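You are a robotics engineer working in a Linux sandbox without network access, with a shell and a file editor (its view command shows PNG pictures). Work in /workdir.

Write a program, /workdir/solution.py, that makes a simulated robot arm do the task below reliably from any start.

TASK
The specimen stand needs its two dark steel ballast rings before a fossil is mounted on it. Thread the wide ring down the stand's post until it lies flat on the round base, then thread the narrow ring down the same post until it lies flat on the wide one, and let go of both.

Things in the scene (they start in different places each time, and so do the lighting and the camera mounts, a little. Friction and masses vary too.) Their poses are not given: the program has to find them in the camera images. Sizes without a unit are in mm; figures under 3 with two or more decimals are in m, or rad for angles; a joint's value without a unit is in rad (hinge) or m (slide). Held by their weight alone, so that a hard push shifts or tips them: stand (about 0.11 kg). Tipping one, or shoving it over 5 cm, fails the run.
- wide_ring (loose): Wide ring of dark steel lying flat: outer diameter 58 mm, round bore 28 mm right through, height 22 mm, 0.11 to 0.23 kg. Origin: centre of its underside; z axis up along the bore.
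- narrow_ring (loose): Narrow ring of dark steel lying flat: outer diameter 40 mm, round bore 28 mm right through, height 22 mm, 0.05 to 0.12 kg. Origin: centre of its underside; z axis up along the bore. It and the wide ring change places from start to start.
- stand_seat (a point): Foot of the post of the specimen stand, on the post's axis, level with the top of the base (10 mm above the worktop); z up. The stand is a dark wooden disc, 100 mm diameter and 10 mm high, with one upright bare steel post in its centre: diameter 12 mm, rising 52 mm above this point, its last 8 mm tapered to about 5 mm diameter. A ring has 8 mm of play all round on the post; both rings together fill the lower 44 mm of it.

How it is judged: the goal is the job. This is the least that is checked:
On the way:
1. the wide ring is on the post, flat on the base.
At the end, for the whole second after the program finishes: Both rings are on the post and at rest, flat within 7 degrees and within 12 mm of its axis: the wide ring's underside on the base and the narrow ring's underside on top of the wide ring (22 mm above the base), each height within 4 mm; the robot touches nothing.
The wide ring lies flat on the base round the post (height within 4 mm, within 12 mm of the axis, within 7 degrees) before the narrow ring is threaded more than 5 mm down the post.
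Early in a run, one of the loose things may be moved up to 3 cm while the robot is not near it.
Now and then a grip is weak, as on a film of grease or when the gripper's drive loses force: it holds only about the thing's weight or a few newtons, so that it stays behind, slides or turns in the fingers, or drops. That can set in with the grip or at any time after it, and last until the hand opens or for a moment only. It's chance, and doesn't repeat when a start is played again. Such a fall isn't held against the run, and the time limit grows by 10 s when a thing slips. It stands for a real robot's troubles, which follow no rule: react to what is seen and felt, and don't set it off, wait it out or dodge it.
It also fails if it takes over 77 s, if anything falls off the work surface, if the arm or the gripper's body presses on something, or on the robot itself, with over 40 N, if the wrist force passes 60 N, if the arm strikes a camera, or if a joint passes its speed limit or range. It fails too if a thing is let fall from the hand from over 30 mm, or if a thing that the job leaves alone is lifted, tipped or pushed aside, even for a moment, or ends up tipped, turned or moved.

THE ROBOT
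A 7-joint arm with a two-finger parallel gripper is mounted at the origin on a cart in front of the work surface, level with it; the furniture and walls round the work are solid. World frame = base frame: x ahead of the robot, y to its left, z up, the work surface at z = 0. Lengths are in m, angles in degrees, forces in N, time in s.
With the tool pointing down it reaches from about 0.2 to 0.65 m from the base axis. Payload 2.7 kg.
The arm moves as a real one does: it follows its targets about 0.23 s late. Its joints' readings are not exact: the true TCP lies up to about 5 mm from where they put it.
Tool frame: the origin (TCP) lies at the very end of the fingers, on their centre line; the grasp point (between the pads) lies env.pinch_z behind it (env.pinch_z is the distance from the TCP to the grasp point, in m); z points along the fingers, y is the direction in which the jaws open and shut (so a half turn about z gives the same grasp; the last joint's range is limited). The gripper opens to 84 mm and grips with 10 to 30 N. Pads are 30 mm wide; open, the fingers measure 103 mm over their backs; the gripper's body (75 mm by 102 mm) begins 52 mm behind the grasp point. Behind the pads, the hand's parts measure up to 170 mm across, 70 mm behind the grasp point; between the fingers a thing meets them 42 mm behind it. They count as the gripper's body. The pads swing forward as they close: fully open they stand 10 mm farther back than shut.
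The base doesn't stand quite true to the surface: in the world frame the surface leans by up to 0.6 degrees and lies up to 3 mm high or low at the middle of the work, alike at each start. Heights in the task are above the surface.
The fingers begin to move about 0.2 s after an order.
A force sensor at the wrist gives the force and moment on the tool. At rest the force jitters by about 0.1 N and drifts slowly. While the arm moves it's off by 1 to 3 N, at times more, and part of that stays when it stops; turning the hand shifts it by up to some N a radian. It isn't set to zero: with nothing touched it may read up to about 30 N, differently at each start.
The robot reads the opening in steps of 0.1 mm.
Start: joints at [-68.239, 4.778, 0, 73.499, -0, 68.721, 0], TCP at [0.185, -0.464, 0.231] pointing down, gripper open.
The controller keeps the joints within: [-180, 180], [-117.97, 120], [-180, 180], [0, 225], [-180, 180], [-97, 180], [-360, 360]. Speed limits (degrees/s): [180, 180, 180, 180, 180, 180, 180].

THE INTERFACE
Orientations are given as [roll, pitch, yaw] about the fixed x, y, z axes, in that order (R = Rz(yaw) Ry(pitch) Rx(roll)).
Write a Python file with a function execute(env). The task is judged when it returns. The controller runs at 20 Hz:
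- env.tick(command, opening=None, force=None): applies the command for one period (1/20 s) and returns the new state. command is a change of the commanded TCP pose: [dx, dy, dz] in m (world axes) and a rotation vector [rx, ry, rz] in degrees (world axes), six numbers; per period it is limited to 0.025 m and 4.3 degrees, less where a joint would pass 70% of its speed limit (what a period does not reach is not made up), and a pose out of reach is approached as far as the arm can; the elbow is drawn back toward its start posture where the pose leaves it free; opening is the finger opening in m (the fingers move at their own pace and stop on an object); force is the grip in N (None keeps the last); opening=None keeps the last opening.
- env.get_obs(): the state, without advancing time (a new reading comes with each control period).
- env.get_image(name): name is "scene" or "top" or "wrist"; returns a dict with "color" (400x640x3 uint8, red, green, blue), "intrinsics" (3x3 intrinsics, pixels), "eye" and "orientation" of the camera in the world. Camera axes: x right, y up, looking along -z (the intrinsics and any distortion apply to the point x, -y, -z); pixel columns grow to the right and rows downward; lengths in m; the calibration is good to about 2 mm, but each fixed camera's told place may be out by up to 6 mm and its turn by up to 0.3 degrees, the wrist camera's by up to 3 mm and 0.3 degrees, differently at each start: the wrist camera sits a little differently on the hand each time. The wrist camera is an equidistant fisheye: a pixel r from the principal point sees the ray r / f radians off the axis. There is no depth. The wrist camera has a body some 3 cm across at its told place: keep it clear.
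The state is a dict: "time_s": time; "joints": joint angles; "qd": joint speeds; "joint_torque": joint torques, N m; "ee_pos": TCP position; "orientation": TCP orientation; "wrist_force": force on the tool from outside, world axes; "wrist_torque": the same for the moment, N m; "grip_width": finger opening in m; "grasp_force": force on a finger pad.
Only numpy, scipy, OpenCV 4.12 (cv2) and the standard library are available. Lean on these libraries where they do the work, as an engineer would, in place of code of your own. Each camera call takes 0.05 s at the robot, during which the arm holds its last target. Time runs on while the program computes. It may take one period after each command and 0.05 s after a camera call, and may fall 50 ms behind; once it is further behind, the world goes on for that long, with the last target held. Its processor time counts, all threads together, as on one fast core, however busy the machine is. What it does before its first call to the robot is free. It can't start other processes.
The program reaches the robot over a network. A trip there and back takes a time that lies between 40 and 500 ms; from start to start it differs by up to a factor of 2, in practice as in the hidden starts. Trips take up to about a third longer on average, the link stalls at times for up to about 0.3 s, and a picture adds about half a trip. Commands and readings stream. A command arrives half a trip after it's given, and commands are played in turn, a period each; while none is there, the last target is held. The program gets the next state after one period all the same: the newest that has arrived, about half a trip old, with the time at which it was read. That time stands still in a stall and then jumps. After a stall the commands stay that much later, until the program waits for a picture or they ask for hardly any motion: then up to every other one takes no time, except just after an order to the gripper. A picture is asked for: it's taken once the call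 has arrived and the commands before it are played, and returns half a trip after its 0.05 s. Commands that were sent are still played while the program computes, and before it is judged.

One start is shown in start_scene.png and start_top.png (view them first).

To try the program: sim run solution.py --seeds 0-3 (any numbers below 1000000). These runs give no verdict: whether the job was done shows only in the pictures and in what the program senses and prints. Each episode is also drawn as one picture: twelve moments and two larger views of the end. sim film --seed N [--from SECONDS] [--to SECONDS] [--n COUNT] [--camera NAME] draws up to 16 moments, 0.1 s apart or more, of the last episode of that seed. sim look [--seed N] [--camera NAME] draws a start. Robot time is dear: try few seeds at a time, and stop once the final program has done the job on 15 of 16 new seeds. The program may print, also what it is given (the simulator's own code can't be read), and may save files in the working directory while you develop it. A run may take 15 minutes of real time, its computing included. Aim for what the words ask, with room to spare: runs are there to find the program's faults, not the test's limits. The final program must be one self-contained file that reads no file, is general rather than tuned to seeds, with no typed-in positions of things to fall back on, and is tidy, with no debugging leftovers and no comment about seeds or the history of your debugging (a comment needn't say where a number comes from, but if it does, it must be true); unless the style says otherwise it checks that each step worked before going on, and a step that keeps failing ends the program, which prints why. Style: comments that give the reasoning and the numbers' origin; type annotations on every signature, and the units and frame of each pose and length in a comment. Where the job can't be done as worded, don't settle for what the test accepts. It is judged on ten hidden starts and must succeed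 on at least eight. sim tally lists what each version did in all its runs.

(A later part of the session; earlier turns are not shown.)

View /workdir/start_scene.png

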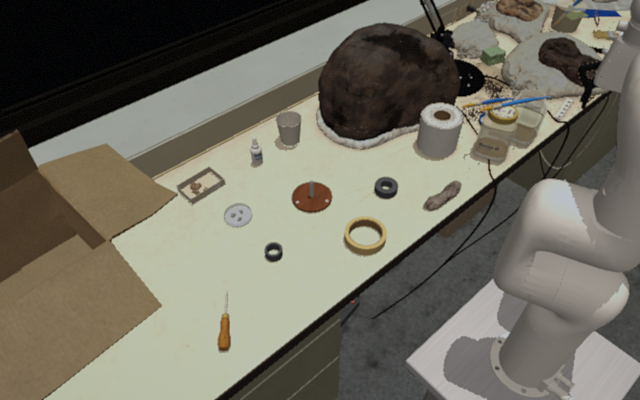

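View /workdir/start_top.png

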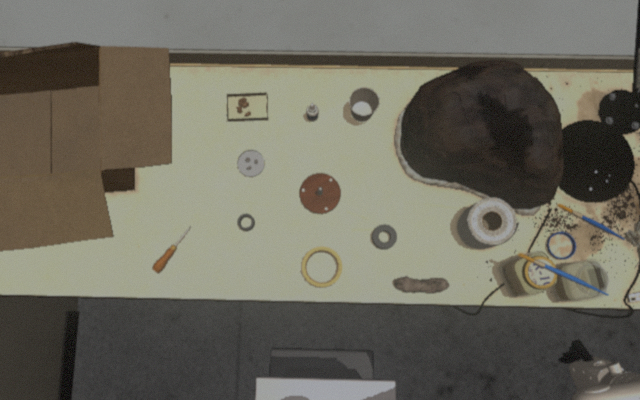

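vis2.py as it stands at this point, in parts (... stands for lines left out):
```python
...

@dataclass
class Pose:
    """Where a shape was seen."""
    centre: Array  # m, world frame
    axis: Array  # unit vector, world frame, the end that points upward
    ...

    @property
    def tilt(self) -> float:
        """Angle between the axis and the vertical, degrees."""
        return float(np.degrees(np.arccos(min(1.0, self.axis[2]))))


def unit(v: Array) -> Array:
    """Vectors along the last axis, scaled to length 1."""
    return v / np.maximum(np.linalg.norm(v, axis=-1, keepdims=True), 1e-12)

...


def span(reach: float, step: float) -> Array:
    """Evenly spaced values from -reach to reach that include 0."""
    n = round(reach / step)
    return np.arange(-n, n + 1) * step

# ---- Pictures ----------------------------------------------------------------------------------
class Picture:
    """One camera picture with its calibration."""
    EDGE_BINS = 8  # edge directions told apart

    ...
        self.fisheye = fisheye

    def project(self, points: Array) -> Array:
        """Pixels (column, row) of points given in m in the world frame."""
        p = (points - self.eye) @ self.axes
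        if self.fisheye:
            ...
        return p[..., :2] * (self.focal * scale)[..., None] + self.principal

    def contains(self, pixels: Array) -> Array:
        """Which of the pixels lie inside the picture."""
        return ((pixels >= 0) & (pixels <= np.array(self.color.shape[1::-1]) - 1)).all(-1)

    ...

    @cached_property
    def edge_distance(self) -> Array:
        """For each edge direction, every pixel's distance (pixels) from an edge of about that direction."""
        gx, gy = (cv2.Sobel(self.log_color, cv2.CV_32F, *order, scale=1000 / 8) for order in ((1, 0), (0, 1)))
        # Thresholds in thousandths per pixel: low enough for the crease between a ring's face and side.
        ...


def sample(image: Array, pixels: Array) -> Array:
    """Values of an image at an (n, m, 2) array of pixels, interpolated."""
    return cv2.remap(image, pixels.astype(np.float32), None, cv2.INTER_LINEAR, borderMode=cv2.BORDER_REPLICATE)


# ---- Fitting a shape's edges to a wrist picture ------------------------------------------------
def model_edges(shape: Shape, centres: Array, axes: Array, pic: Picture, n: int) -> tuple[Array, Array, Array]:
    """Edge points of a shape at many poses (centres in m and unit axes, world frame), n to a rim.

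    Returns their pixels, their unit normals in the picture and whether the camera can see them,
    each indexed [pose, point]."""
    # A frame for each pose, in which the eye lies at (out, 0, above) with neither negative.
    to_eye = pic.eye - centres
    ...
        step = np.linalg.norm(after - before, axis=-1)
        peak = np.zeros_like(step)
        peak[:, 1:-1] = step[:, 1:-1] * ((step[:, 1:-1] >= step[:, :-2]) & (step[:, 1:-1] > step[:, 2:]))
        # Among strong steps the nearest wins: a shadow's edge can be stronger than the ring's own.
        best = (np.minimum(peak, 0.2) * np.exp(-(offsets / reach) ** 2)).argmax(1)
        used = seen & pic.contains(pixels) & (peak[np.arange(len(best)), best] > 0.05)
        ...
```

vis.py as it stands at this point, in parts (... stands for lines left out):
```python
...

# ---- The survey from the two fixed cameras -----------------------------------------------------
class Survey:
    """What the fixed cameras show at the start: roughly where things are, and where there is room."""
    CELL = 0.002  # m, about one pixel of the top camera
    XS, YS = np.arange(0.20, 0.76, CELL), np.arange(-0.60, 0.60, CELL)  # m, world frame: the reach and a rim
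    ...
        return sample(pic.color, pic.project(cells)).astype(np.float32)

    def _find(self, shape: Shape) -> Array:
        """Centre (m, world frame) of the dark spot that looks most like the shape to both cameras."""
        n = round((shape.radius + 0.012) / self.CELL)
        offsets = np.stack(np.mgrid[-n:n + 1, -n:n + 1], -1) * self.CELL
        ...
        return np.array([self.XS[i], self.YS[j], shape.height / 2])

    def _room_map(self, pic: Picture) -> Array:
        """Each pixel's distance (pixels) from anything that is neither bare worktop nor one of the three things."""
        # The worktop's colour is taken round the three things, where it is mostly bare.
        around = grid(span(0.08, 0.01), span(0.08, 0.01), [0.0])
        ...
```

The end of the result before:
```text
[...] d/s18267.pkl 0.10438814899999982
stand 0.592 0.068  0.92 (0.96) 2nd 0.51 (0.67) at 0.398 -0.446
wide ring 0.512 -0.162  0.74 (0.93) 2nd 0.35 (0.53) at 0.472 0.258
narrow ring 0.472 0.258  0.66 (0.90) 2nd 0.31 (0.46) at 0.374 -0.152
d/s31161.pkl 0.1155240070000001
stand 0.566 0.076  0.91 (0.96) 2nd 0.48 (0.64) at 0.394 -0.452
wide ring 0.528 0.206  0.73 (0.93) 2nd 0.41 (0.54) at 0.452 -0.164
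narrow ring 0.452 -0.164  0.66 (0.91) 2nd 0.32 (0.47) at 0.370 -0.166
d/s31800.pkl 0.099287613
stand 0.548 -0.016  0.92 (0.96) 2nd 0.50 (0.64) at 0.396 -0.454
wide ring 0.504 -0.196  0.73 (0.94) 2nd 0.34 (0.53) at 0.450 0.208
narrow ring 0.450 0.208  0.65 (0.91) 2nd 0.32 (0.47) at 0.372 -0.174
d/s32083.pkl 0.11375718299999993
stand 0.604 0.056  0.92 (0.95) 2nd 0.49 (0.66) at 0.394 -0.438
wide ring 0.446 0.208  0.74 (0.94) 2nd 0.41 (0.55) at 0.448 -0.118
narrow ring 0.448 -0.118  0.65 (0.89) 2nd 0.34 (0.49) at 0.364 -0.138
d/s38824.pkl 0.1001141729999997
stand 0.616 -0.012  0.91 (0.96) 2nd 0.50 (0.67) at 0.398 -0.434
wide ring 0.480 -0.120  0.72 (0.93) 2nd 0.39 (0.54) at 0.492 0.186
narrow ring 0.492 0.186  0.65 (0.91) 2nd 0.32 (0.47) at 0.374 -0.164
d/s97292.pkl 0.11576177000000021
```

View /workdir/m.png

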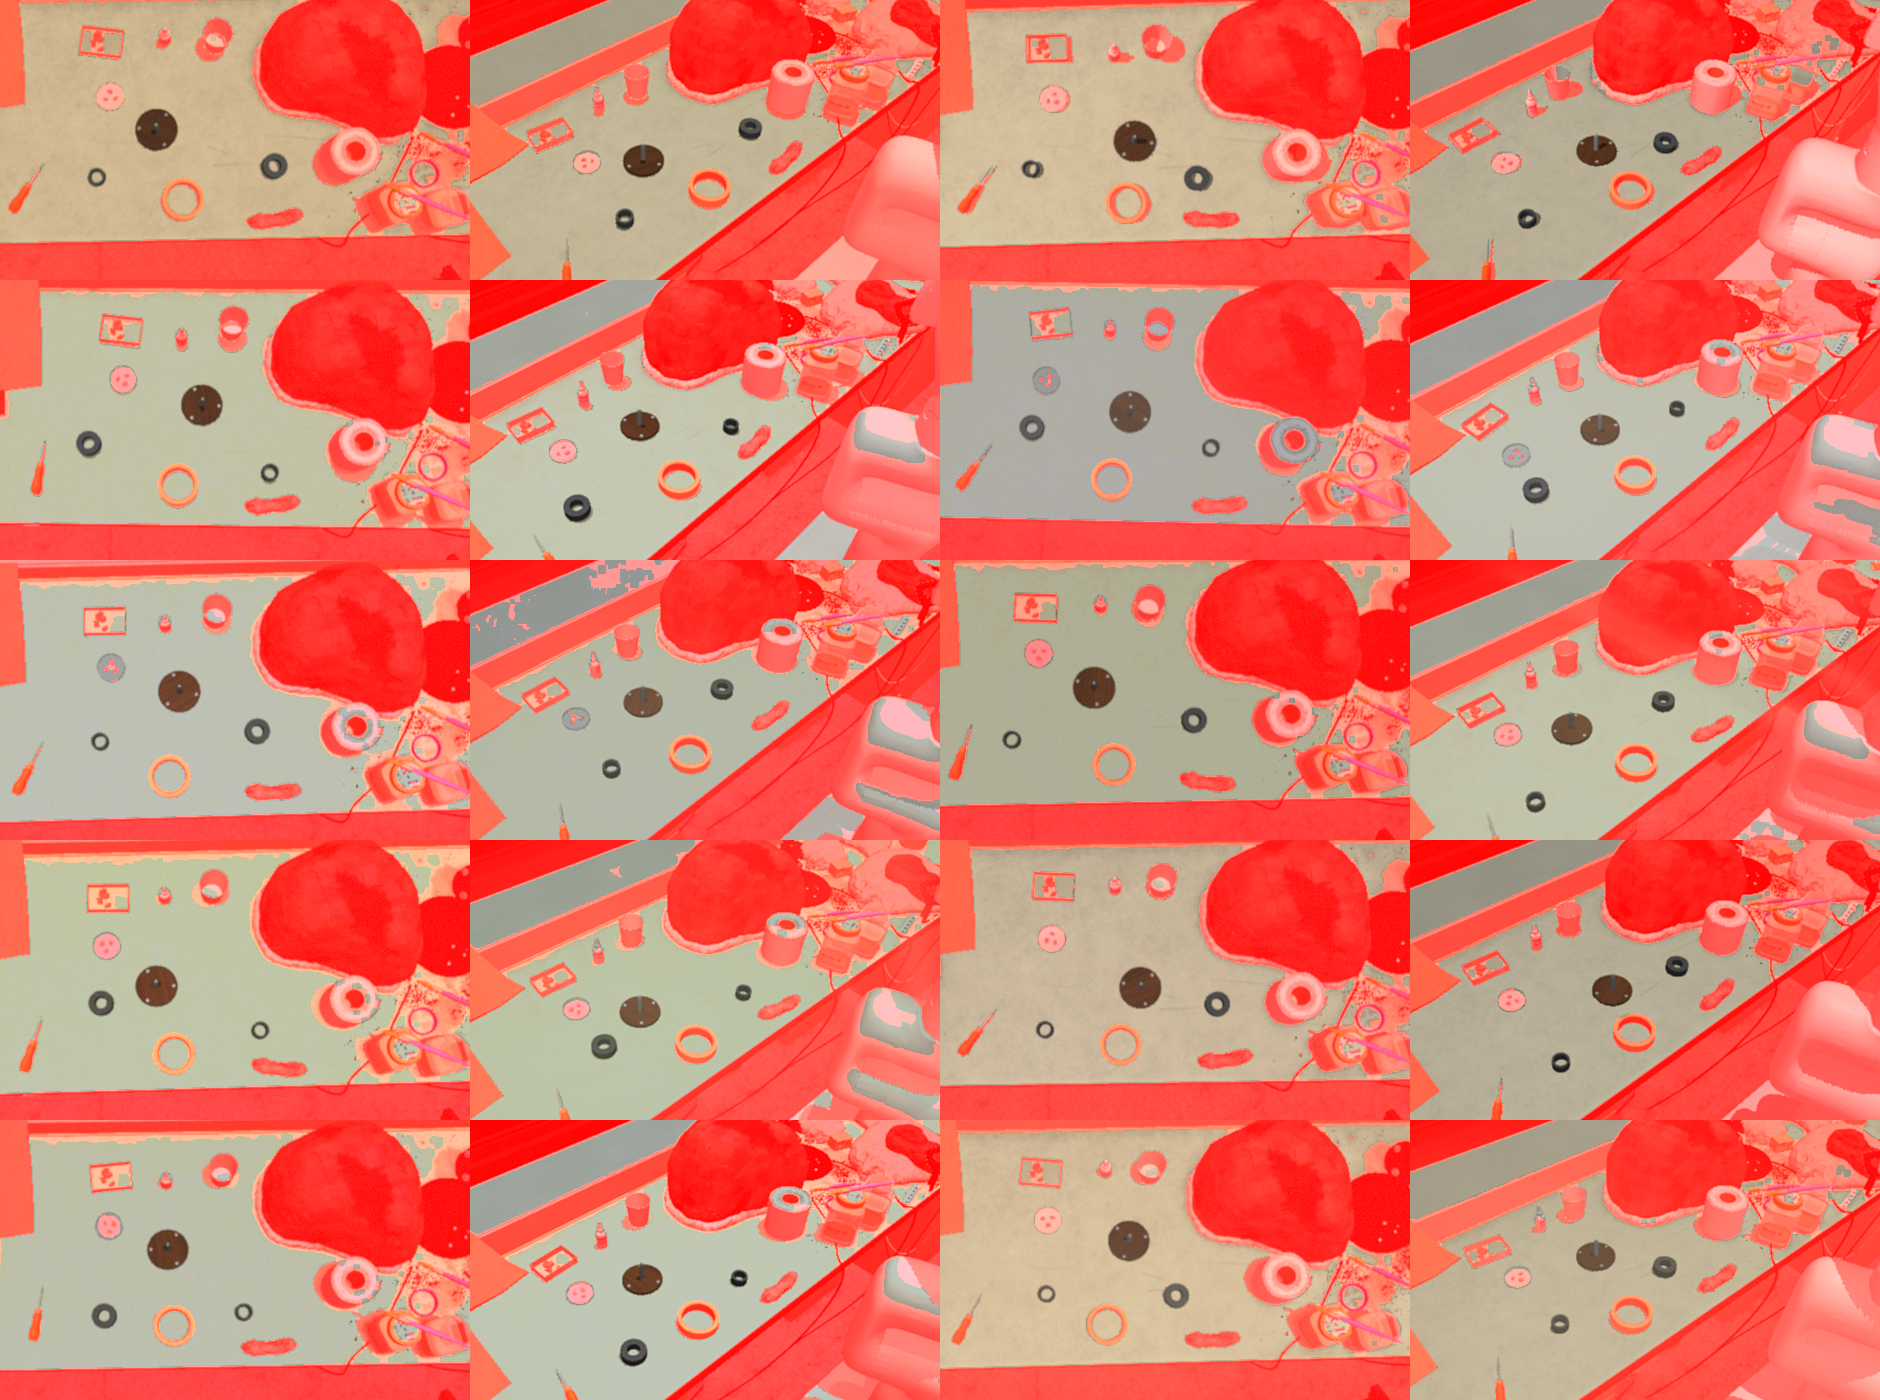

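```bash
cd /workdir; cat > solution.py <<'E'
"""Thread the wide and then the narrow ballast ring onto the post of the specimen stand.

The two fixed cameras give rough places and show where the hand has room. Everything exact comes
from the wrist camera, by fitting the known shapes to the edges in its pictures just before they
are needed, since things may have been moved. The held ring and the stand are measured in one and
the same picture, so the errors of the camera's mount and of the joints drop out of their offset.
Each ring is set down by touch and then looked at. A ring that slips is found again and picked up.

Lengths are in m, angles in degrees and forces in N. The world frame is the robot's base frame.
"""
from __future__ import annotations

from dataclasses import dataclass
from functools import cached_property
from typing import Any, Optional

import cv2
import numpy as np
from scipy.optimize import least_squares
from scipy.spatial.transform import Rotation

Array = np.ndarray
UP = np.array([0.0, 0.0, 1.0])

# The things, from the task (m).
RING_HEIGHT, BORE_RADIUS = 0.022, 0.014
BASE_RADIUS, BASE_HEIGHT = 0.050, 0.010
POST_RADIUS, POST_HEIGHT, POST_TAPER = 0.006, 0.052, 0.008
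CHAMFER = 0.001  # m; not in the task: the bevel of the rings' rims, measured in close wrist pictures

# The robot, from the task.
PERIOD = 0.05  # s
MAX_OPENING = 0.084  # m
PAD_SWING = 0.010  # m that the fully open pads stand behind the TCP
GRIP_FORCE = 30.0  # N, the most there is: steel takes no harm

# Heights of the TCP (m, world frame).
SEARCH_HEIGHT = 0.15  # a wide view, with the fingers far above the post
CARRY_CLEARANCE = 0.018  # of a ring over the post's tip: enough for one that has turned in the fingers

# Speeds (m/s; degrees/s). In trials the arm gave about 4 N per mm and took about 0.45 s to answer
# a touch, so at FEEL_SPEED even a rigid hit stays near 40 N, under the wrist's limit of 60 N.
TRAVEL_SPEED, CARRY_SPEED, FEEL_SPEED, CREEP_SPEED = 0.35, 0.20, 0.022, 0.007
TURN_SPEED = 75.0  # under the controller's 86, so that no part of a command is cut off

# Forces (N): readings wander by up to 3 N in motion, and by far less at a creep.
BUMP_FORCE, TOUCH_FORCE = 6.0, 2.5

# Share of a model's edges found in a picture: clear views gave 0.8 to 0.9, shaded ones 0.5 or more.
CLEAR_MATCH, LEAST_MATCH = 0.7, 0.45

MAX_TRIES = 5  # per ring


class Retry(Exception):
    """A step went wrong in a way that a new look and a new grasp can mend."""


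class GiveUp(Exception):
    """The job cannot go on."""


@dataclass(frozen=True)
class Shape:
    """A round thing, sizes in m. Its pose is that of the middle of the ring or of the stand's base."""
    name: str
    radius: float
    height: float
    bore: float  # radius of the hole; 0 for the stand, which has its post there


WIDE = Shape("wide ring", 0.029, RING_HEIGHT, BORE_RADIUS)
NARROW = Shape("narrow ring", 0.020, RING_HEIGHT, BORE_RADIUS)
STAND = Shape("stand", BASE_RADIUS, BASE_HEIGHT, 0.0)


@dataclass
class Pose:
    """Where a shape was seen."""
    centre: Array  # m, world frame
    axis: Array  # unit vector, world frame, the end that points upward
    match: float  # share of the model's edges found in the picture

    @property
    def tilt(self) -> float:
        """Angle between the axis and the vertical, degrees."""
        return float(np.degrees(np.arccos(min(1.0, self.axis[2]))))


def unit(v: Array) -> Array:
    """Vectors along the last axis, scaled to length 1."""
    return v / np.maximum(np.linalg.norm(v, axis=-1, keepdims=True), 1e-12)


def span(reach: float, step: float) -> Array:
    """Evenly spaced values from -reach to reach that include 0."""
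    n = round(reach / step)
    return np.arange(-n, n + 1) * step


def grid(xs: Any, ys: Any, zs: Any) -> Array:
    """All combinations of three lists of coordinates, as an (n, 3) array."""
    return np.stack(np.meshgrid(xs, ys, zs, indexing="ij"), -1).reshape(-1, 3)


def patch(centre: Array, reach: float, step: float) -> Array:
    """A level square of points round `centre` (all in m, world frame)."""
    return centre + grid(span(reach, step), span(reach, step), [0.0])


def at_height(point: Array, z: float) -> Array:
    """The point moved up or down to the height z (m, world frame)."""
    return np.array([point[0], point[1], z])


def half_height(shape: Shape, axis_z: Any) -> Any:
    """How far (m) a ring reaches above and below its centre, given the vertical part of its unit axis."""
    return shape.height / 2 * np.abs(axis_z) + shape.radius * np.sqrt(np.maximum(1 - axis_z ** 2, 0))


# ---- Pictures ------------------------------------------------------------------------------------
class Picture:
    """One camera picture with its calibration."""
    EDGE_BINS = 8  # edge directions told apart

    def __init__(self, shot: dict[str, Any], fisheye: bool) -> None:
        self.color = shot["color"]
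        self.eye = np.asarray(shot["eye"])  # m, world frame
        self.focal = shot["intrinsics"][0][0]  # pixels
        self.principal = np.asarray(shot["intrinsics"])[:2, 2]  # pixels
        # Columns: the picture's right, down and viewing directions in the world frame.
        self.axes = Rotation.from_euler("xyz", shot["orientation"], degrees=True).as_matrix() * [1, -1, -1]
        self.fisheye = fisheye

    def project(self, points: Array) -> Array:
        """Pixels (column, row) of points given in m in the world frame."""
        p = (points - self.eye) @ self.axes
        if self.fisheye:
            off_axis = np.hypot(p[..., 0], p[..., 1]) + 1e-9
            scale = np.arctan2(off_axis, p[..., 2]) / off_axis
        else:
            scale = 1 / p[..., 2]
        return p[..., :2] * (self.focal * scale)[..., None] + self.principal

    def contains(self, pixels: Array) -> Array:
        """Which of the pixels lie inside the picture."""
        return ((pixels >= 0) & (pixels <= np.array(self.color.shape[1::-1]) - 1)).all(-1)

    @cached_property
    def log_color(self) -> Array:
        """Logarithm of the colour, so that an edge is as strong in shade as in light.

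        The offset keeps the noise of nearly black pixels from looking like edges."""
        return np.log(cv2.GaussianBlur(self.color.astype(np.float32), (0, 0), 0.8) + 15)

    @cached_property
    def edge_distance(self) -> Array:
        """For each edge direction, every pixel's distance (pixels) from an edge of about that direction."""
        gx, gy = (cv2.Sobel(self.log_color, cv2.CV_32F, *order, scale=1000 / 8) for order in ((1, 0), (0, 1)))
        # Thresholds in thousandths per pixel: low enough for the crease between a ring's face and side.
        rows, cols = np.nonzero(cv2.Canny(gx.astype(np.int16), gy.astype(np.int16), 18, 32, L2gradient=True))
        gx, gy = gx[rows, cols], gy[rows, cols]
        strongest = np.arange(len(rows)), np.hypot(gx, gy).argmax(1)
        direction = np.arctan2(gy[strongest], gx[strongest]) * self.EDGE_BINS / np.pi
        blank = np.ones((self.EDGE_BINS, *self.color.shape[:2]), np.uint8)
        for nearest in (np.floor, np.ceil):
            blank[nearest(direction).astype(int) % self.EDGE_BINS, rows, cols] = 0
        return np.stack([cv2.distanceTransform(b, cv2.DIST_L2, 3) for b in blank])


def sample(image: Array, pixels: Array) -> Array:
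    """Values of an image at an (n, m, 2) array of pixels, interpolated."""
    return cv2.remap(image, pixels.astype(np.float32), None, cv2.INTER_LINEAR, borderMode=cv2.BORDER_REPLICATE)


# ---- Fitting a shape's edges to a wrist picture --------------------------------------------------
def model_edges(shape: Shape, centres: Array, axes: Array, pic: Picture, n: int) -> tuple[Array, Array, Array]:
    """Edge points of a shape at many poses (centres in m and unit axes, world frame), n to a rim.

    Returns their pixels, their unit normals in the picture and whether the camera can see them,
    each indexed [pose, point]."""
    # A frame for each pose, in which the eye lies at (out, 0, above) with neither negative.
    to_eye = pic.eye - centres
    above = (to_eye * axes).sum(1, keepdims=True)
    ez, above = axes * np.where(above < 0, -1, 1), np.abs(above)
    ex = unit(to_eye - above * ez)
    out = (to_eye * ex).sum(1, keepdims=True)
    frames = np.stack([ex, np.cross(ez, ex), ez], 1)
    angle = np.linspace(0, 2 * np.pi, n, endpoint=False)
    cos, sin, half = np.cos(angle), np.sin(angle), shape.height / 2 - CHAMFER
    parts = []

    def add(seen: Array, *point_and_tangent: Any) -> None:
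        parts.append(np.stack(np.broadcast_arrays(*point_and_tangent, seen), -1))

    def rim(radius: float, z: float, seen: Array) -> None:
        add(seen, radius * cos, radius * sin, z, -sin, cos, 0)

    def flanks(radius: float, low: float, high: float, count: int) -> None:
        x = radius ** 2 / np.maximum(out, radius)
        for side in (-1, 1):
            add(out > 1.3 * radius, x, side * np.sqrt(np.maximum(radius ** 2 - x ** 2, 0)),
                np.linspace(low, high, count + 2)[1:-1], 0, 0, 1)

    facing = out * cos > shape.radius
    rim(shape.radius, half, facing | (above > half))
    rim(shape.radius, -half, facing)
    flanks(shape.radius, -half, half, max(1, round(n * shape.height / (2 * np.pi * shape.radius))))
    if shape.bore:
        rim(shape.bore, half, above > half)
        # The far end of the bore shows where the sight line from it leaves through the near end.
        k = 2 * half / (above + half)
        leaves_at = np.hypot(shape.bore * cos * (1 - k) + out * k, shape.bore * sin * (1 - k))
        rim(shape.bore, -half, leaves_at < shape.bore)
    else:
        flanks(POST_RADIUS, half, half + POST_HEIGHT - POST_TAPER, n // 8)
    local = np.concatenate(parts, 1)
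    points = centres[:, None] + local[..., :3] @ frames
    pixels = pic.project(points)
    along = unit(pic.project(points + 1e-4 * local[..., 3:6] @ frames) - pixels)
    return pixels, along[..., ::-1] * [1, -1], local[..., 6] > 0


def edge_match(shape: Shape, centres: Array, axes: Array, pic: Picture, n: int, slack: float) -> Array:
    """For each pose (m, world frame), the share of its edges within about `slack` pixels of a like edge."""
    pixels, normals, seen = model_edges(shape, centres, axes, pic, n)
    inside = pic.contains(pixels)
    col, row = np.moveaxis(np.rint(pixels * inside[..., None]).astype(int), -1, 0)
    direction = np.rint(np.arctan2(normals[..., 1], normals[..., 0]) * pic.EDGE_BINS / np.pi).astype(int)
    distance = pic.edge_distance[direction % pic.EDGE_BINS, row, col]
    return (np.exp(-0.5 * (distance / slack) ** 2) * (seen & inside)).sum(1) / seen.sum(1)


def refine(shape: Shape, centre: Array, axis: Array, pic: Picture) -> Pose:
    """Pull a rough pose (centre in m and unit axis, world frame) onto the picture's edges."""
    n = 64
    across = np.linalg.svd(axis[None])[2][1:]  # two directions in which the axis can lean
    # Pixels of cost per mm and per degree: the stand is held upright, a ring only kept from wandering.
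    stiffness = np.array([0.02] * 3 + [0.3 if shape.bore else 30.0] * 2)

    def pose(x: Array) -> tuple[Array, Array]:  # x: shift in mm (world frame), then lean in degrees
        return centre + x[:3] / 1000, unit(axis + np.radians(x[3:]) @ across)

    def edges(x: Array) -> list[Array]:
        c, a = pose(x)
        return [part[0] for part in model_edges(shape, c[None], a[None], pic, n)]

    x = np.zeros(5)
    for reach in (6.0, 4.0, 2.5, 2.0):  # pixels searched on either side of the model's edge
        pixels, normals, seen = edges(x)
        offsets = span(reach, 0.25)
        before, after = (sample(pic.log_color, pixels[:, None] + (offsets + d)[:, None] * normals[:, None])
                         for d in (-0.75, 0.75))
        step = np.linalg.norm(after - before, axis=-1)
        peak = np.zeros_like(step)
        peak[:, 1:-1] = step[:, 1:-1] * ((step[:, 1:-1] >= step[:, :-2]) & (step[:, 1:-1] > step[:, 2:]))
        # Among strong steps the nearest wins: a shadow's edge can be stronger than the ring's own.
        best = (np.minimum(peak, 0.2) * np.exp(-(offsets / reach) ** 2)).argmax(1)
        used = seen & pic.contains(pixels) & (peak[np.arange(len(best)), best] > 0.05)
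        # The model is close to linear over a few pixels, so it is differentiated once per pass.
        slopes = np.stack([((edges(x + 0.01 * d)[0] - pixels) * normals).sum(1) / 0.01 for d in np.eye(5)], 1)
        matrix = np.vstack([slopes[used], np.diag(stiffness)])
        wanted = np.r_[offsets[best[used]], -stiffness * x]
        x = x + least_squares(lambda d: matrix @ d - wanted, np.zeros(5), lambda d: matrix,
                              loss="cauchy", f_scale=reach / 4, ftol=1e-3).x
    c, a = pose(x)
    return Pose(c, a * np.copysign(1, a[2]), float(edge_match(shape, c[None], a[None], pic, n, 1.3)[0]))


def best_fit(shape: Shape, centres: Array, axes: Array, pic: Picture, starts: int = 3) -> Pose:
    """The best pose near any of the candidates (centres in m and unit axes that broadcast, world frame)."""
    centres, axes = (a.reshape(-1, 3) for a in np.broadcast_arrays(centres, axes))
    score = np.concatenate([edge_match(shape, centres[i:i + 500], axes[i:i + 500], pic, 20, 3.0)
                            for i in range(0, len(centres), 500)])
    fits = []
    for _ in range(starts):
        i = score.argmax()
        fits.append(refine(shape, centres[i], axes[i], pic))
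        score[(np.linalg.norm(centres - centres[i], axis=1) < 0.005) & (np.abs(axes @ axes[i]) > 0.96)] = -1
    return max(fits, key=lambda fit: fit.match)


def fit_fallen(shape: Shape, spots: Array, pic: Picture) -> Pose:
    """The best pose of a ring that lies any way up at one of the spots (m, world frame, what it rests on)."""
    # Tilt and heading in degrees: flat, on the edge of the base, leaning on something, on its side.
    turns = [(0, 0)] + [(tilt, heading) for tilt, last, step in ((18, 360, 60), (40, 360, 45), (65, 360, 30),
                                                                 (90, 180, 20)) for heading in range(0, last, step)]
    axes = Rotation.from_euler("yz", turns, degrees=True).apply(UP)
    return best_fit(shape, spots[:, None] + half_height(shape, axes[:, 2:]) * UP, axes, pic, starts=8)


def steel_coloured(shape: Shape, centres: Array, pic: Picture) -> Array:
    """At which centres (m, world frame) the picture is dark and grey enough for a ring to lie there."""
    red, _, blue = np.moveaxis(pic.log_color, -1, 0)
    # The bright part of the picture is worktop. Steel is under 2/3 as bright, and no redder.
    worktop = red > np.percentile(red[::4, ::4], 75) - 0.05
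    steel = (red < np.median(red[worktop]) - 0.4) & (red - blue < np.median((red - blue)[worktop]) + 0.1)
    body = grid(*[span(0.7 * shape.radius, 0.35 * shape.radius)] * 2, [0.0])
    pixels = pic.project(centres[:, None] + body)
    return (sample(steel.astype(np.float32), pixels) * pic.contains(pixels)).mean(1) > 0.5


# ---- The survey from the two fixed cameras -------------------------------------------------------
class Survey:
    """What the fixed cameras show at the start: roughly where things are, and where there is room."""
    CELL = 0.002  # m, about one pixel of the top camera
    REACH = 0.68  # m from the base axis: the arm's reach, and a little for the cameras' error
    XS, YS = np.arange(0.20, 0.76, CELL), np.arange(-0.60, 0.60, CELL)  # m, world frame: the area searched

    def __init__(self, top: Picture, scene: Picture) -> None:
        self.views = (top, scene)
        self.places = {shape: self._find(shape) for shape in (STAND, WIDE, NARROW)}  # centres, m, world frame
        self._room_maps = [self._room_map(pic) for pic in self.views]

    def _find(self, shape: Shape) -> Array:
        """Centre (m, world frame) of the dark spot that looks most like the shape to both cameras."""
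        cells = grid(self.XS, self.YS, [shape.height / 2]).reshape(len(self.XS), len(self.YS), 3)
        n = round((shape.radius + 0.012) / self.CELL)
        radius = np.hypot(*np.mgrid[-n:n + 1, -n:n + 1]) * self.CELL
        scores = []
        for pic, hole in zip(self.views, (shape.bore, 0.0)):  # the slanting camera hardly sees through a bore
            plan = sample(pic.color, pic.project(cells)).mean(-1, dtype=np.float32)
            template = ((radius > shape.radius + 0.001) | (radius < hole - 0.001)).astype(np.float32)
            scores.append(np.pad(cv2.matchTemplate(plan, template, cv2.TM_CCOEFF_NORMED), n))
        # The two calibrations can disagree by over a centimetre, hence the dilation.
        score = np.maximum(scores[0], 0) * cv2.dilate(scores[1], np.ones((17, 17), np.uint8))
        score[np.linalg.norm(cells, axis=-1) > self.REACH] = 0
        if score.max() < 0.4:  # in trials the things scored 0.55 or more
            raise GiveUp(f"the fixed cameras do not show the {shape.name}")
        return cells.reshape(-1, 3)[score.argmax()]

    def _room_map(self, pic: Picture) -> Array:
        """Each pixel's distance (pixels) from anything that is neither bare worktop nor one of the three things."""
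        around = np.array([patch(place, 0.08, 0.01) for place in self.places.values()])  # mostly bare worktop
        difference = pic.log_color - np.median(sample(pic.log_color, pic.project(around)), (0, 1))
        shade, tint = difference.mean(-1), difference[..., 0] - difference[..., 2]
        # Pale things can have the worktop's colour, but not its smoothness.
        roughness = cv2.morphologyEx(shade, cv2.MORPH_GRADIENT, np.ones((3, 3), np.uint8))
        bare = ((np.abs(shade) < 0.2) & (np.abs(tint) < 0.08) & (roughness < 0.08)).astype(np.uint8)
        bare = cv2.morphologyEx(cv2.medianBlur(bare, 3), cv2.MORPH_OPEN, np.ones((9, 9), np.uint8))
        for shape, place in self.places.items():
            radius = (shape.radius + 0.028) * pic.focal / np.linalg.norm(place - pic.eye)  # with its shadow
            cv2.circle(bare, np.rint(pic.project(place)).astype(int).tolist(), round(radius), 1, -1)
        return cv2.distanceTransform(bare, cv2.DIST_L2, 3)

    def room(self, points: Array) -> Array:
        """Distance (m) from the clutter of an (n, m, 3) array of points (m, world frame).

        A point is free if either camera sees bare worktop behind it, which tells tall things from flat ones."""
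        return np.max([sample(room, pic.project(points)) * np.linalg.norm(points - pic.eye, axis=-1) / pic.focal
                       for pic, room in zip(self.views, self._room_maps)], axis=0)


# ---- The arm -------------------------------------------------------------------------------------
def hand_rotation(yaw: float, lean: float = 0.0) -> Rotation:
    """Tool frame to world frame for a hand that points down, with its camera's side facing `yaw`.

    `lean` tips the hand's upper end toward that side, about the jaws' axis. Both in degrees."""
    return Rotation.from_euler("xyz", [180, lean, yaw], degrees=True)


def tips_behind_tcp(opening: float) -> float:
    """How far (m) the fingertips stand behind the TCP at an opening (m). They swing on an arc, near a parabola."""
    return PAD_SWING * (opening / MAX_OPENING) ** 2


class Arm:
    """Smooth and guarded moves, with a watch on the grip."""
    SQUEEZE = 0.008  # m by which the fingers are ordered inside a ring's diameter

    def __init__(self, env: Any) -> None:
        self.env = env
        self.state = env.get_obs()
        self.target = np.array(self.state["ee_pos"])  # commanded TCP, m, world frame
        self.yaw, self.lean = float(self.state["orientation"][2]), 0.0  # commanded, degrees
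        self.held: Optional[Shape] = None

    @property
    def tcp(self) -> Array:
        """Measured TCP, m, world frame."""
        return np.array(self.state["ee_pos"])

    @property
    def forward(self) -> Array:
        """Level unit vector (world frame) from the fingers toward the wrist camera."""
        return hand_rotation(self.yaw).apply([1.0, 0.0, 0.0])

    def _step(self, target: Array, yaw: float, lean: float, **gripper: float) -> None:
        """Command a pose (TCP in m, world frame; degrees) for one period."""
        turn = hand_rotation(yaw, lean) * hand_rotation(self.yaw, self.lean).inv()
        self.state = self.env.tick(np.r_[target - self.target, turn.as_rotvec(degrees=True)], **gripper)
        self.target, self.yaw, self.lean = target, yaw, lean
        if self.held and self.state["grip_width"] < 2 * self.held.radius - 0.7 * self.SQUEEZE:
            shape, self.held = self.held, None
            raise Retry(f"the {shape.name} slipped out of the fingers")

    def _hold(self, **gripper: float) -> None:
        """Keep the commanded pose for one period."""
        self._step(self.target, self.yaw, self.lean, **gripper)

    def move(self, target: Array, yaw: Optional[float] = None, lean: float = 0.0) -> None:
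        """Send a straight move to a TCP target (m, world frame; degrees). The arm follows a little later."""
        start = np.r_[self.target, self.yaw, self.lean]
        change = np.r_[target, self.yaw if yaw is None else yaw, lean] - start
        distance = np.linalg.norm(change[:3])
        speed = CARRY_SPEED if self.held else TRAVEL_SPEED
        # A smoothstep peaks at 1.5 times its mean speed, and at 6 d / t^2, here 1.5 m/s^2.
        duration = max(1.5 * distance / speed, 1.5 * np.linalg.norm(change[3:]) / TURN_SPEED, 2 * np.sqrt(distance))
        for t in np.linspace(0, 1, int(np.ceil(duration / PERIOD)) + 1)[1:]:
            pose = start + change * t * t * (3 - 2 * t)
            self._step(pose[:3], pose[3], pose[4])

    def travel(self, target: Array, yaw: Optional[float] = None, lean: float = 0.0) -> None:
        """Like move, but crossing at the higher of the two ends' heights, and then wait until there."""
        height = max(self.target[2], target[2])
        self.move(at_height(self.target, height), lean=self.lean)
        self.move(at_height(target, height), yaw, lean)
        self.move(target, lean=lean)
        self.settle()

    def settle(self) -> None:
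        """Wait until the arm stands at its target."""
        for _ in range(40):  # 2 s: the arm's lag, a slow trip and a stall of the link
            self._hold()
            # A ring's weight pulls the TCP down by up to 1 mm.
            if np.linalg.norm(self.tcp - self.target) < 0.002 and np.abs(self.state["qd"]).max() < 0.8:
                return
        self.target = self.tcp  # blocked, or part of a command was cut off
        raise Retry("the arm did not reach its target")

    def feel_down(self, depth: float, speed: float, force: float) -> bool:
        """Go down from rest by `depth` (m) at `speed` (m/s), unless the force changes by `force` (N) first.

        Returns whether it did; the arm is then sent back to where the touch was felt."""
        rest = np.array(self.state["wrist_force"])
        bottom = self.target[2] - depth
        for _ in range(int(depth / speed / PERIOD) + 40):
            self._step(at_height(self.target, max(bottom, self.target[2] - speed * PERIOD)), self.yaw, self.lean)
            if np.linalg.norm(self.state["wrist_force"] - rest) > force:
                self._step(at_height(self.target, min(self.tcp[2], self.target[2] + 0.02)), self.yaw, self.lean)
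                return True
            if self.target[2] == bottom and self.tcp[2] < bottom + 0.0005:
                break
        return False

    def open(self, opening: float) -> None:
        """Let go, and wait until the fingers stand at `opening` (m)."""
        self.held = None
        for _ in range(50):
            self._hold(opening=opening)
            if abs(self.state["grip_width"] - opening) < 0.002:
                return
        raise GiveUp("the fingers do not open")

    def grip(self, shape: Shape) -> None:
        """Close on a ring and check that it is there.

        The fingers are not ordered fully shut, so that if the ring drops they cannot close on or over the post."""
        widths = []
        for _ in range(40):
            self._hold(opening=2 * shape.radius - self.SQUEEZE, force=GRIP_FORCE)
            widths.append(self.state["grip_width"])
            if len(widths) > 4 and widths[-1] < 2 * shape.radius + 0.003 and np.ptp(widths[-4:]) < 0.0003:
                break
        if abs(widths[-1] - 2 * shape.radius) > 0.005:
            raise Retry(f"the fingers stopped {widths[-1] * 1000:.0f} mm apart, which is not the {shape.name}")
        self.held = shape

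    def picture(self) -> Picture:
        """A picture from the wrist camera."""
        return Picture(self.env.get_image("wrist"), fisheye=True)


# ---- The job -------------------------------------------------------------------------------------
class Job:
    """Finds, picks, threads and checks the rings."""

    def __init__(self, env: Any) -> None:
        self.survey = Survey(*(Picture(env.get_image(name), fisheye=False) for name in ("top", "scene")))
        self.arm = Arm(env)
        self.places = dict(self.survey.places)  # centres as last known, m, world frame

    @staticmethod
    def opening_for(shape: Shape) -> float:
        """Opening (m) that leaves 10 mm on each side of a ring: thrice the wrist camera's error."""
        return 2 * shape.radius + 0.020

    def seat(self, shape: Shape) -> Array:
        """Where a ring's centre belongs (m, world frame)."""
        below = RING_HEIGHT if shape is NARROW else 0.0
        return self.places[STAND] + (BASE_HEIGHT / 2 + below + RING_HEIGHT / 2) * UP

    def is_seated(self, shape: Shape, ring: Pose) -> bool:
        """Whether a ring lies in its place.

        Off the post its centre is at least 26 mm from the axis, and at the wrong level 22 mm too high or low."""
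        offset = ring.centre - self.seat(shape)
        return bool(np.hypot(*offset[:2]) < 0.012 and abs(offset[2]) < 0.006 and ring.tilt < 7)

    def free_distance(self, shape: Shape, points: Array) -> Array:
        """Distance (m) of points (m, world frame) from the base, the post and the ring other than `shape`."""
        other = NARROW if shape is WIDE else WIDE
        cylinders = ((self.places[STAND], BASE_RADIUS, BASE_HEIGHT / 2),  # centre, radius, top above the centre
                     (self.places[STAND], POST_RADIUS, BASE_HEIGHT / 2 + POST_HEIGHT),
                     (self.places[other], other.radius, RING_HEIGHT / 2))
        return np.min([np.maximum(np.linalg.norm((points - centre)[..., :2], axis=-1) - radius,
                                  points[..., 2] - centre[2] - top) for centre, radius, top in cylinders], axis=0)

    def choose_yaw(self, shape: Shape, centre: Array, axis: Array, liked: float) -> float:
        """Yaw (degrees) with room for the hand round a ring (m, world frame), near `liked` if there is a choice."""
        side = self.opening_for(shape) / 2
        # Balls that stand for the hand: x, y, z in the tool frame from the ring's centre, and radius (m).
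        balls = np.array([(x, s * (side + 0.005), 0.0, 0.005) for x in (-0.011, 0.0, 0.011) for s in (-1, 1)]  # pads
                         + [(0.0, s * (side + 0.012), -0.035, 0.014) for s in (-1, 1)]  # fingers
                         + [(0.0, s * 0.065, -0.080, 0.022) for s in (-1, 1)]  # knuckles
                         + [(0.083, 0.0, -0.105, 0.020)])  # wrist camera, from its told place
        yaws = np.arange(-170.0, 171.0, 10.0)
        points = centre + np.array([hand_rotation(yaw).apply(balls[:, :3]) for yaw in yaws])
        jaws = np.array([hand_rotation(yaw).apply([0.0, 1.0, 0.0]) for yaw in yaws])
        # Costs in mm^2 of margin given up. The clutter is known to 10 mm, the things far better.
        cost = (np.maximum(0.018 + balls[:, 3] - self.survey.room(points), 0) ** 2).sum(1) * 1e6
        cost += (np.maximum(0.006 + balls[:, 3] - self.free_distance(shape, points), 0) ** 2).sum(1) * 4e6
        cost += 2000 * (jaws @ axis) ** 2  # a tilted ring is gripped where its sides are upright
        cost += 3 * ((yaws - liked) / 30) ** 2
        return float(yaws[cost.argmin()])

    def heading_to_stand(self, place: Array) -> float:
        """Yaw (degrees) that turns the camera from a place (m, world frame) toward the stand, if it is not there."""
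        way = self.places[STAND] - place
        return float(np.degrees(np.arctan2(way[1], way[0]))) if np.hypot(*way[:2]) > 0.1 else self.arm.yaw

    def see_stand(self, pic: Picture) -> None:
        """Bring the stand's place up to date. The search covers a move of 30 mm and the survey's error."""
        stand = best_fit(STAND, patch(self.places[STAND], 0.045, 0.003), UP, pic)
        if stand.match < LEAST_MATCH or abs(stand.centre[2] - BASE_HEIGHT / 2) > 0.015:
            raise Retry("the wrist camera does not show the stand")
        self.places[STAND] = stand.centre

    def see_ring(self, shape: Shape, pic: Picture, reach: float) -> Optional[Pose]:
        """A ring that lies flat near its last known place, or else any way up within `reach` (m) of it."""
        place = self.places[shape]
        fits = [best_fit(shape, patch(place, 0.045, 0.003), UP, pic)]
        if fits[0].match < CLEAR_MATCH and not self.is_seated(shape, fits[0]):
            spots = patch(at_height(place, BASE_HEIGHT / 2), reach, 0.005)
            centres = spots + RING_HEIGHT / 2 * UP
            spots = spots[steel_coloured(shape, centres, pic) & (self.survey.room(spots[:, None])[:, 0] > 0.005)]
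            if len(spots):
                fits.append(fit_fallen(shape, spots, pic))
        # Another round thing can fit only at a false distance, which puts it in the air or under the worktop.
        fits = [fit for fit in fits
                if fit.match > LEAST_MATCH and -0.012 < fit.centre[2] - half_height(shape, fit.axis[2]) < 0.045]
        return max(fits, key=lambda fit: fit.match, default=None)

    def locate(self, shape: Shape) -> Pose:
        """Look for a ring from above its last known place, and then from other sides."""
        place = self.places[shape]
        yaw = self.heading_to_stand(place)
        for turn, reach in ((0, 0.12), (90, 0.2), (180, 0.2), (270, 0.2)):
            self.arm.travel(at_height(place, SEARCH_HEIGHT), (yaw + turn + 180) % 360 - 180)
            pic = self.arm.picture()
            if np.linalg.norm((place - self.places[STAND])[:2]) < BASE_RADIUS + shape.radius:
                self.see_stand(pic)  # a ring that fell here may have shifted it
            ring = self.see_ring(shape, pic, reach)
            if ring:
                self.places[shape] = ring.centre
                return ring
        raise GiveUp(f"the {shape.name} is nowhere to be seen")

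    def pick(self, shape: Shape, ring: Pose) -> None:
        """Take a closer look at a ring, grip it across its diameter and lift it above the post's height."""
        arm = self.arm
        yaw = self.choose_yaw(shape, ring.centre, ring.axis, self.heading_to_stand(ring.centre))
        arm.open(self.opening_for(shape))
        top = ring.centre[2] + half_height(shape, ring.axis[2])
        arm.travel(at_height(ring.centre, top + 0.012), yaw)  # m of room for the error of the far look
        ring = self.see_ring(shape, arm.picture(), 0.015)
        if ring is None:
            raise Retry(f"the {shape.name} is not under the hand")
        self.places[shape] = ring.centre
        # The closed tips end 5 mm under the centre, so 6 mm over what a flat ring lies on, or deeper if it stands.
        depth = 0.005 + 0.006 * (1 - ring.axis[2] ** 2)
        grasp = ring.centre - (depth + tips_behind_tcp(2 * shape.radius)) * UP
        arm.travel(at_height(grasp, arm.target[2]))
        if arm.feel_down(arm.target[2] - grasp[2], FEEL_SPEED, BUMP_FORCE):
            if arm.target[2] > grasp[2] + 0.005:
                raise Retry(f"a finger met something beside the {shape.name}")
            arm.move(arm.target + 0.003 * UP)  # room for the pads to swing forward
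        arm.grip(shape)
        underside = self.places[STAND][2] + BASE_HEIGHT / 2 + POST_HEIGHT + CARRY_CLEARANCE
        arm.move(arm.target + (underside - ring.centre[2] + half_height(shape, ring.axis[2])) * UP)

    def see_held(self, shape: Shape, pic: Picture) -> Pose:
        """The ring in the fingers, where it can only have slid along the pads and turned about the jaws' axis."""
        hand = hand_rotation(self.arm.yaw, self.arm.lean)
        centres = self.arm.tcp + hand.apply(grid(span(0.012, 0.003), [0.0], span(0.018, 0.003) - 0.006))
        for turns in ([0], range(-90, 90, 10)):  # degrees
            axes = (hand * Rotation.from_euler("y", np.c_[turns], degrees=True)).apply(UP)
            ring = best_fit(shape, centres[:, None], axes, pic)
            if ring.match > CLEAR_MATCH:
                break
        if ring.match < LEAST_MATCH:
            raise Retry(f"the {shape.name} is not to be seen in the fingers")
        return ring

    def thread(self, shape: Shape) -> None:
        """Carry the held ring to the stand, lower it down the post until it rests, and let go."""
        arm = self.arm
        yaw = self.choose_yaw(shape, self.seat(shape), UP, arm.yaw)
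        # From 45 mm short of the post the held ring hides next to none of the base.
        arm.travel(at_height(self.places[STAND], arm.target[2]) - hand_rotation(yaw).apply([0.045, 0.0, 0.0]), yaw)
        pic = arm.picture()
        self.see_stand(pic)
        ring = self.see_held(shape, pic)
        # At 8 degrees the bore loses 3 mm of its 16 mm of play; a ring with its centre past the tips is barely held.
        if ring.tilt > 8 or ring.centre[2] < arm.tcp[2] + tips_behind_tcp(2 * shape.radius) - 0.003:
            raise Retry(f"the {shape.name} sits badly in the fingers")
        way = self.seat(shape) - ring.centre
        arm.travel(arm.target + at_height(way, 0.0))
        gap = 0.004  # m left for the creep: twice the error seen in the pictures' heights
        if arm.feel_down(-way[2] - gap, FEEL_SPEED, BUMP_FORCE):
            if arm.target[2] > self.seat(shape)[2] + 0.005:
                arm.move(arm.target + POST_HEIGHT * UP * min(1.0, (ring.centre[2] - arm.target[2]) / POST_HEIGHT))
                raise Retry(f"the {shape.name} met something on its way down the post")
        else:
            arm.feel_down(gap + 0.005, CREEP_SPEED, TOUCH_FORCE)
        self.places[shape] = self.seat(shape)
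        arm.open(self.opening_for(shape))

    def set_aside(self, shape: Shape) -> None:
        """Lay the held ring flat on a free spot of the worktop, so that it can be gripped afresh."""
        arm = self.arm
        arm.settle()
        ring = self.see_held(shape, arm.picture())
        in_hand = hand_rotation(arm.yaw, arm.lean).inv().apply(ring.centre - arm.tcp)  # m, tool frame
        turned = np.degrees(np.arctan2(ring.axis @ arm.forward, ring.axis[2]))
        # The hand leans to level the ring as far as its body and camera stay off the worktop. What is
        # left is under 53 degrees, and either ring falls flat from up to 61 (diameter over height).
        lean, left = min(((float(np.clip(-t, -45, 30)), t + np.clip(-t, -45, 30)) for t in (turned, turned + 180)),
                         key=lambda option: abs(option[1]))
        spots = patch(at_height(self.survey.places[shape], 0.0), 0.06, 0.01)
        room = np.minimum(self.survey.room(spots[:, None])[:, 0], self.free_distance(shape, spots))
        spot = spots[room.argmax()]
        # It leans toward the robot, where nothing tall stands.
        yaw = np.degrees(np.arctan2(spot[1], spot[0]))
        if abs(lean) < 15:
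            yaw = self.choose_yaw(shape, spot + RING_HEIGHT / 2 * UP, UP, arm.yaw)
        elif lean > 0:
            yaw -= np.copysign(180, yaw - arm.yaw)
        worktop = self.places[STAND][2] - BASE_HEIGHT / 2
        centre = at_height(spot, worktop + half_height(shape, np.cos(np.radians(left))))
        gap = 0.010  # m: the worktop's lean and the pictures' error
        arm.travel(centre + gap * UP - hand_rotation(yaw, lean).apply(in_hand), yaw, lean)
        arm.feel_down(2 * gap, 2 * CREEP_SPEED, TOUCH_FORCE)
        arm.open(self.opening_for(shape))

    def recover(self, shape: Shape, was_carried: bool) -> None:
        """After a failed step: get the hand empty and open, and note where to look for the ring."""
        arm = self.arm
        if arm.held:
            try:
                self.set_aside(shape)
            except Retry as trouble:
                print(f"While setting it aside: {trouble}")
                if arm.held:
                    raise GiveUp(f"the {shape.name} cannot be set down safely") from trouble
        if was_carried:
            self.places[shape] = at_height(arm.tcp, RING_HEIGHT / 2)
        arm.open(self.opening_for(shape))

    def mount(self, shape: Shape) -> None:
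        """Work on one ring until the wrist camera shows it lying in its place."""
        failures = 0
        while True:
            carried = False
            try:
                ring = self.locate(shape)
                if self.is_seated(shape, ring):
                    print(f"The {shape.name} is in its place.")
                    return
                failures += 1
                if failures > MAX_TRIES:
                    raise GiveUp(f"the {shape.name} is not in its place after {MAX_TRIES} tries")
                self.pick(shape, ring)
                carried = True
                self.thread(shape)
            except Retry as trouble:
                print(f"Trying again: {trouble}")
                self.recover(shape, carried)


def execute(env: Any) -> None:
    """Do the job. The last look leaves the open hand well above the stand."""
    try:
        job = Job(env)
        for shape in (WIDE, NARROW):
            job.mount(shape)
    except GiveUp as reason:
        print(f"Stopped: {reason}")
E
cat > wrap.py <<'E'

# ---------------- development wrapper ----------------
import pickle as _pk
_exec=execute
INJECT=None
class _Env:
    def __init__(s,env): s.e=env; s.log=[]; s.pics=[]; s.fits=[]; s.pinch_z=env.pinch_z; s.t=0; s.grips=0; s.since=None; s.op=None;s.done=False
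    def get_obs(s): return s.e.get_obs()
    def get_image(s,n):
        im=s.e.get_image(n); s.pics.append(dict(im,name=n,obs=s.e.get_obs(),fits=[])); return im
    def tick(s,c,**k):
        if INJECT: c,k=INJECT(s,c,k)
        o=s.e.tick(c,**k); s.t=o['time_s']; s.log.append(dict(o,c=c,k=k)); return o
def execute(env):
    global best_fit,print,_E
    np.set_printoptions(precision=1,suppress=True,linewidth=200)
    E=_E=_Env(env); bf=best_fit
    import builtins
    def print(*a): builtins.print('%5.1f'%E.t,*a)
    def best_fit(sh,c,a,pic,**k):
        p=bf(sh,c,a,pic,**k); E.pics[-1]['fits'].append((sh.name,p.centre,p.axis,p.match))
        print('  p%d'%(len(E.pics)-1),sh.name,p.centre*1000,'tilt %.1f m %.2f'%(p.tilt,p.match),'tcp',E.pics[-1]['obs']['ee_pos']*1000,'yaw %.0f'%E.pics[-1]['obs']['orientation'][2]); return p
    fd=Arm.feel_down
    def feel(s,d,v,f):
        z=s.target[2];n=len(E.log);f0=s.state['wrist_force'];r=fd(s,d,v,f)
        print('  feel %.1f went %.1f'%(d*1e3,(z-s.target[2])*1e3),r,'maxF %.1f'%max(np.linalg.norm(o['wrist_force']-f0) for o in E.log[n:]),'w %.1f gf %.1f'%(s.state['grip_width']*1e3,s.state['grasp_force']));return r
    Arm.feel_down=feel
    name='d/r%05d.pkl'%(abs(env.get_obs()['wrist_force'][0]*1e8)%100000)
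    builtins.print(name)
    try: _exec(E)
    finally:
        _pk.dump(dict(log=E.log,pics=E.pics),open(name,'wb'))
E
cat > show.py <<'E'
import pickle,sys
from solution import *
out=[]
for a in sys.argv[1:]:
    f,_,ks=a.partition(':')
    D=pickle.load(open('d/r%s.pkl'%f,'rb'))
    for i in ([int(k) for k in ks.split(',')] if ks else range(2,len(D['pics']))):
        P=D['pics'][i];pic=Picture(P,True);img=cv2.resize(pic.color[...,::-1],None,fx=2,fy=2)
        for (n,c,ax,m),col in zip(P['fits'],[(0,255,0),(0,0,255),(255,0,255),(255,255,0)]):
            sh={s.name:s for s in(WIDE,NARROW,STAND)}[n]
            px,_,s=model_edges(sh,c[None],ax[None],pic,40)
            for q in px[0][s[0]]: cv2.circle(img,tuple(int(v) for v in np.rint(q*2+.5)),2,col,-1)
        img=cv2.resize(img[0:720,280:1000],(480,480),interpolation=cv2.INTER_AREA);cv2.putText(img,'%s p%d'%(f,i),(5,20),0,.7,(255,0,0),2);out.append(img)
while len(out)%4: out.append(out[0]*0)
cv2.imwrite('m.png',np.vstack([np.hstack(out[i:i+4]) for i in range(0,len(out),4)]))
E
cat solution.py wrap.py > dbg.py; sim run dbg.py --seeds 2,6
```

```text
seed 2: ran (46.18 s, 0.97 s of it while the program computed)
  peaks (forces smoothed over 0.04 s; joint_speed as a share of its limit): {'wrist_N': 6.45, 'joint_speed': 0.49}
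  printed:
    d/r24219.pkl
      5.5 Trying again: the arm did not reach its target
      8.0 Trying again: the arm did not reach its target
      8.8   p2 wide ring [ 464.4 -155.2   10.3] tilt 2.9 m 0.88 tcp [ 472. -148.  150.] yaw 57
     10.7   p3 wide ring [ 463.7 -154.2   12.3] tilt 0.8 m 0.83 tcp [ 464.4 -155.2   34.7] yaw 50
     13.0   feel 32.1 went 32.1 False maxF 1.0 w 78.0 gf 0.0
     17.0   p4 stand [568.9  17.1   6. ] tilt 0.0 m 0.75 tcp [536.6 -38.4  81. ] yaw 50
     17.0   p4 wide ring [536.9 -38.2  91.3] tilt 0.5 m 0.83 tcp [536.6 -38.4  81. ] yaw 50
     22.6   feel 65.2 went 65.2 False maxF 1.6 w 57.2 gf 31.9
     23.1   feel 9.0 went 1.8 True maxF 3.9 w 57.2 gf 32.2
     24.9   p5 stand [568.4  15.9   4.2] tilt 0.0 m 0.92 tcp [568.9  17.1 150. ] yaw 50
     24.9   p5 wide ring [569.9  16.7  23.4] tilt 1.1 m 0.81 tcp [568.9  17.1 150. ] yaw 50
     24.9 The wide ring is in its place.
     29.8 Trying again: the arm did not reach its target
     30.6   p6 narrow ring [499.4 246.6  10.6] tilt 2.4 m 0.86 tcp [506. 242. 150.] yaw -75
     32.6   p7 narrow ring [500.6 246.9  13. ] tilt 0.4 m 0.82 tcp [499.4 246.6  34.5] yaw -80
     34.8   feel 28.7 went 28.7 False maxF 1.5 w 60.0 gf 0.0
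     38.0   p8 stand [569.7  24.7   6. ] tilt 0.0 m 0.93 tcp [552.8  58.1  82.7] yaw -70
     38.0   p8 narrow ring [553.1  57.   92.4] tilt 0.4 m 0.77 tcp [552.8  58.1  82.7] yaw -70
     42.3   feel 44.4 went 44.4 False maxF 1.3 w 38.7 gf 30.5
     42.8   feel 9.0 went 0.6 True maxF 3.8 w 38.7 gf 31.0
     44.5   p9 stand [569.1  24.7   5.2] tilt 0.0 m 0.92 tcp [569.8  24.7 150. ] yaw -70
     44.5   p9 narrow ring [569.7  24.5  46.8] tilt 0.5 m 0.78 tcp [569.8  24.7 150. ] yaw -70
     44.5 The narrow ring is in its place.
seed 6: stopped at 97.01 s: out of time (97.01 s, 1.48 s of it while the program computed)
  peaks (forces smoothed over 0.04 s; joint_speed as a share of its limit): {'wrist_N': 15.54, 'joint_speed': 0.47}
  printed:
    d/r77637.pkl
      6.4 Trying again: the arm did not reach its target
      9.1 Trying again: the arm did not reach its target
     10.7   p2 wide ring [521.6 224.8  14.1] tilt 3.2 m 0.87 tcp [538. 232. 150.] yaw -79
     12.8   p3 wide ring [521.4 224.4  16.5] tilt 1.4 m 0.83 tcp [521.5 224.8  38.7] yaw -70
     15.2   feel 32.0 went 32.0 False maxF 1.0 w 78.0 gf 0.0
     19.2   p4 stand [583.2   0.3   8. ] tilt 0.0 m 0.89 tcp [568.1  42.3  81.2] yaw -70
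     19.2   p4 wide ring [567.8  41.5  91.8] tilt 0.5 m 0.76 tcp [568.1  42.3  81.2] yaw -70
     24.1   feel 63.8 went 63.8 False maxF 1.4 w 56.8 gf 32.6
     24.5   feel 9.0 went 0.9 True maxF 4.3 w 56.8 gf 33.0
     26.4   p5 stand [582.5   0.9   6.2] tilt 0.0 m 0.95 tcp [583.2   0.3 150. ] yaw -70
     26.4   p5 wide ring [583.7   1.   24.9] tilt 1.9 m 0.82 tcp [583.2   0.3 150. ] yaw -70
     26.4 The wide ring is in its place.
     31.5 Trying again: the arm did not reach its target
     32.6   p6 narrow ring [ 498.  -196.7   10.4] tilt 2.8 m 0.91 tcp [ 500. -192.  150.] yaw 67
     34.9   p7 narrow ring [ 496.9 -195.4   13.2] tilt 0.6 m 0.86 tcp [ 498.  -196.7   34.3] yaw 40
     37.0   feel 28.4 went 28.4 False maxF 1.0 w 60.0 gf 0.0
     41.9 Trying again: the arm did not reach its target
     43.2   p8 narrow ring [568.  -39.9  95.4] tilt 0.5 m 0.76 tcp [566.9 -41.4  84.9] yaw 70
     46.7   feel 20.0 went 5.7 True maxF 2.8 w 38.3 gf 22.7
     50.2   p9 narrow ring [ 508.  -153.3   12. ] tilt 2.8 m 0.87 tcp [ 510.2 -153.9  150.2] yaw 65
     53.3   p10 narrow ring [ 506.5 -152.2   13.5] tilt 0.4 m 0.85 tcp [ 508.2 -153.4   36.2] yaw 30
     56.0   feel 29.7 went 29.7 False maxF 1.3 w 60.0 gf 0.0
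     60.2 Trying again: the arm did not reach its target
     61.7   p11 narrow ring [568.1 -40.   95.1] tilt 0.7 m 0.78 tcp [567.1 -41.4  85.1] yaw 70
     64.9   feel 20.0 went 5.7 True maxF 8.2 w 37.9 gf 31.9
     68.0   p12 narrow ring [ 508.8 -153.9   11.5] tilt 3.3 m 0.90 tcp [ 510.3 -153.9  150.2] yaw 65
     70.5   p13 narrow ring [ 511.3 -154.1   12.7] tilt 2.2 m 0.83 tcp [ 508.9 -153.9   35.8] yaw 100
     73.3   feel 30.2 went 30.2 False maxF 1.1 w 60.0 gf 0.0
     74.5 Trying again: the narrow ring slipped out of the fingers
     77.7   p14 narrow ring [ 508.3 -154.2   10.7] tilt 3.1 m 0.88 tcp [ 511.4 -154.1  150.2] yaw 65
     80.8   p15 narrow ring [ 506.8 -152.7   13.4] tilt 0.4 m 0.83 tcp [ 508.4 -154.2   34.9] yaw 30
     83.3   feel 28.6 went 28.6 False maxF 1.1 w 60.0 gf 0.0
     87.6 Trying again: the arm did not reach its target
     89.1   p16 narrow ring [568.1 -40.1  94.9] tilt 0.9 m 0.77 tcp [567.1 -41.3  85.1] yaw 70
     92.3   feel 20.0 went 5.8 True maxF 7.1 w 37.9 gf 31.7
     95.8   p17 narrow ring [ 508.8 -153.9   11.1] tilt 2.5 m 0.88 tcp [ 510.3 -153.8  150.2] yaw 65
seed 2 drawn, picture: /workdir/pics/film_13_2.png
seed 6 drawn, picture: /workdir/pics/film_13_6.png
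2 run
```

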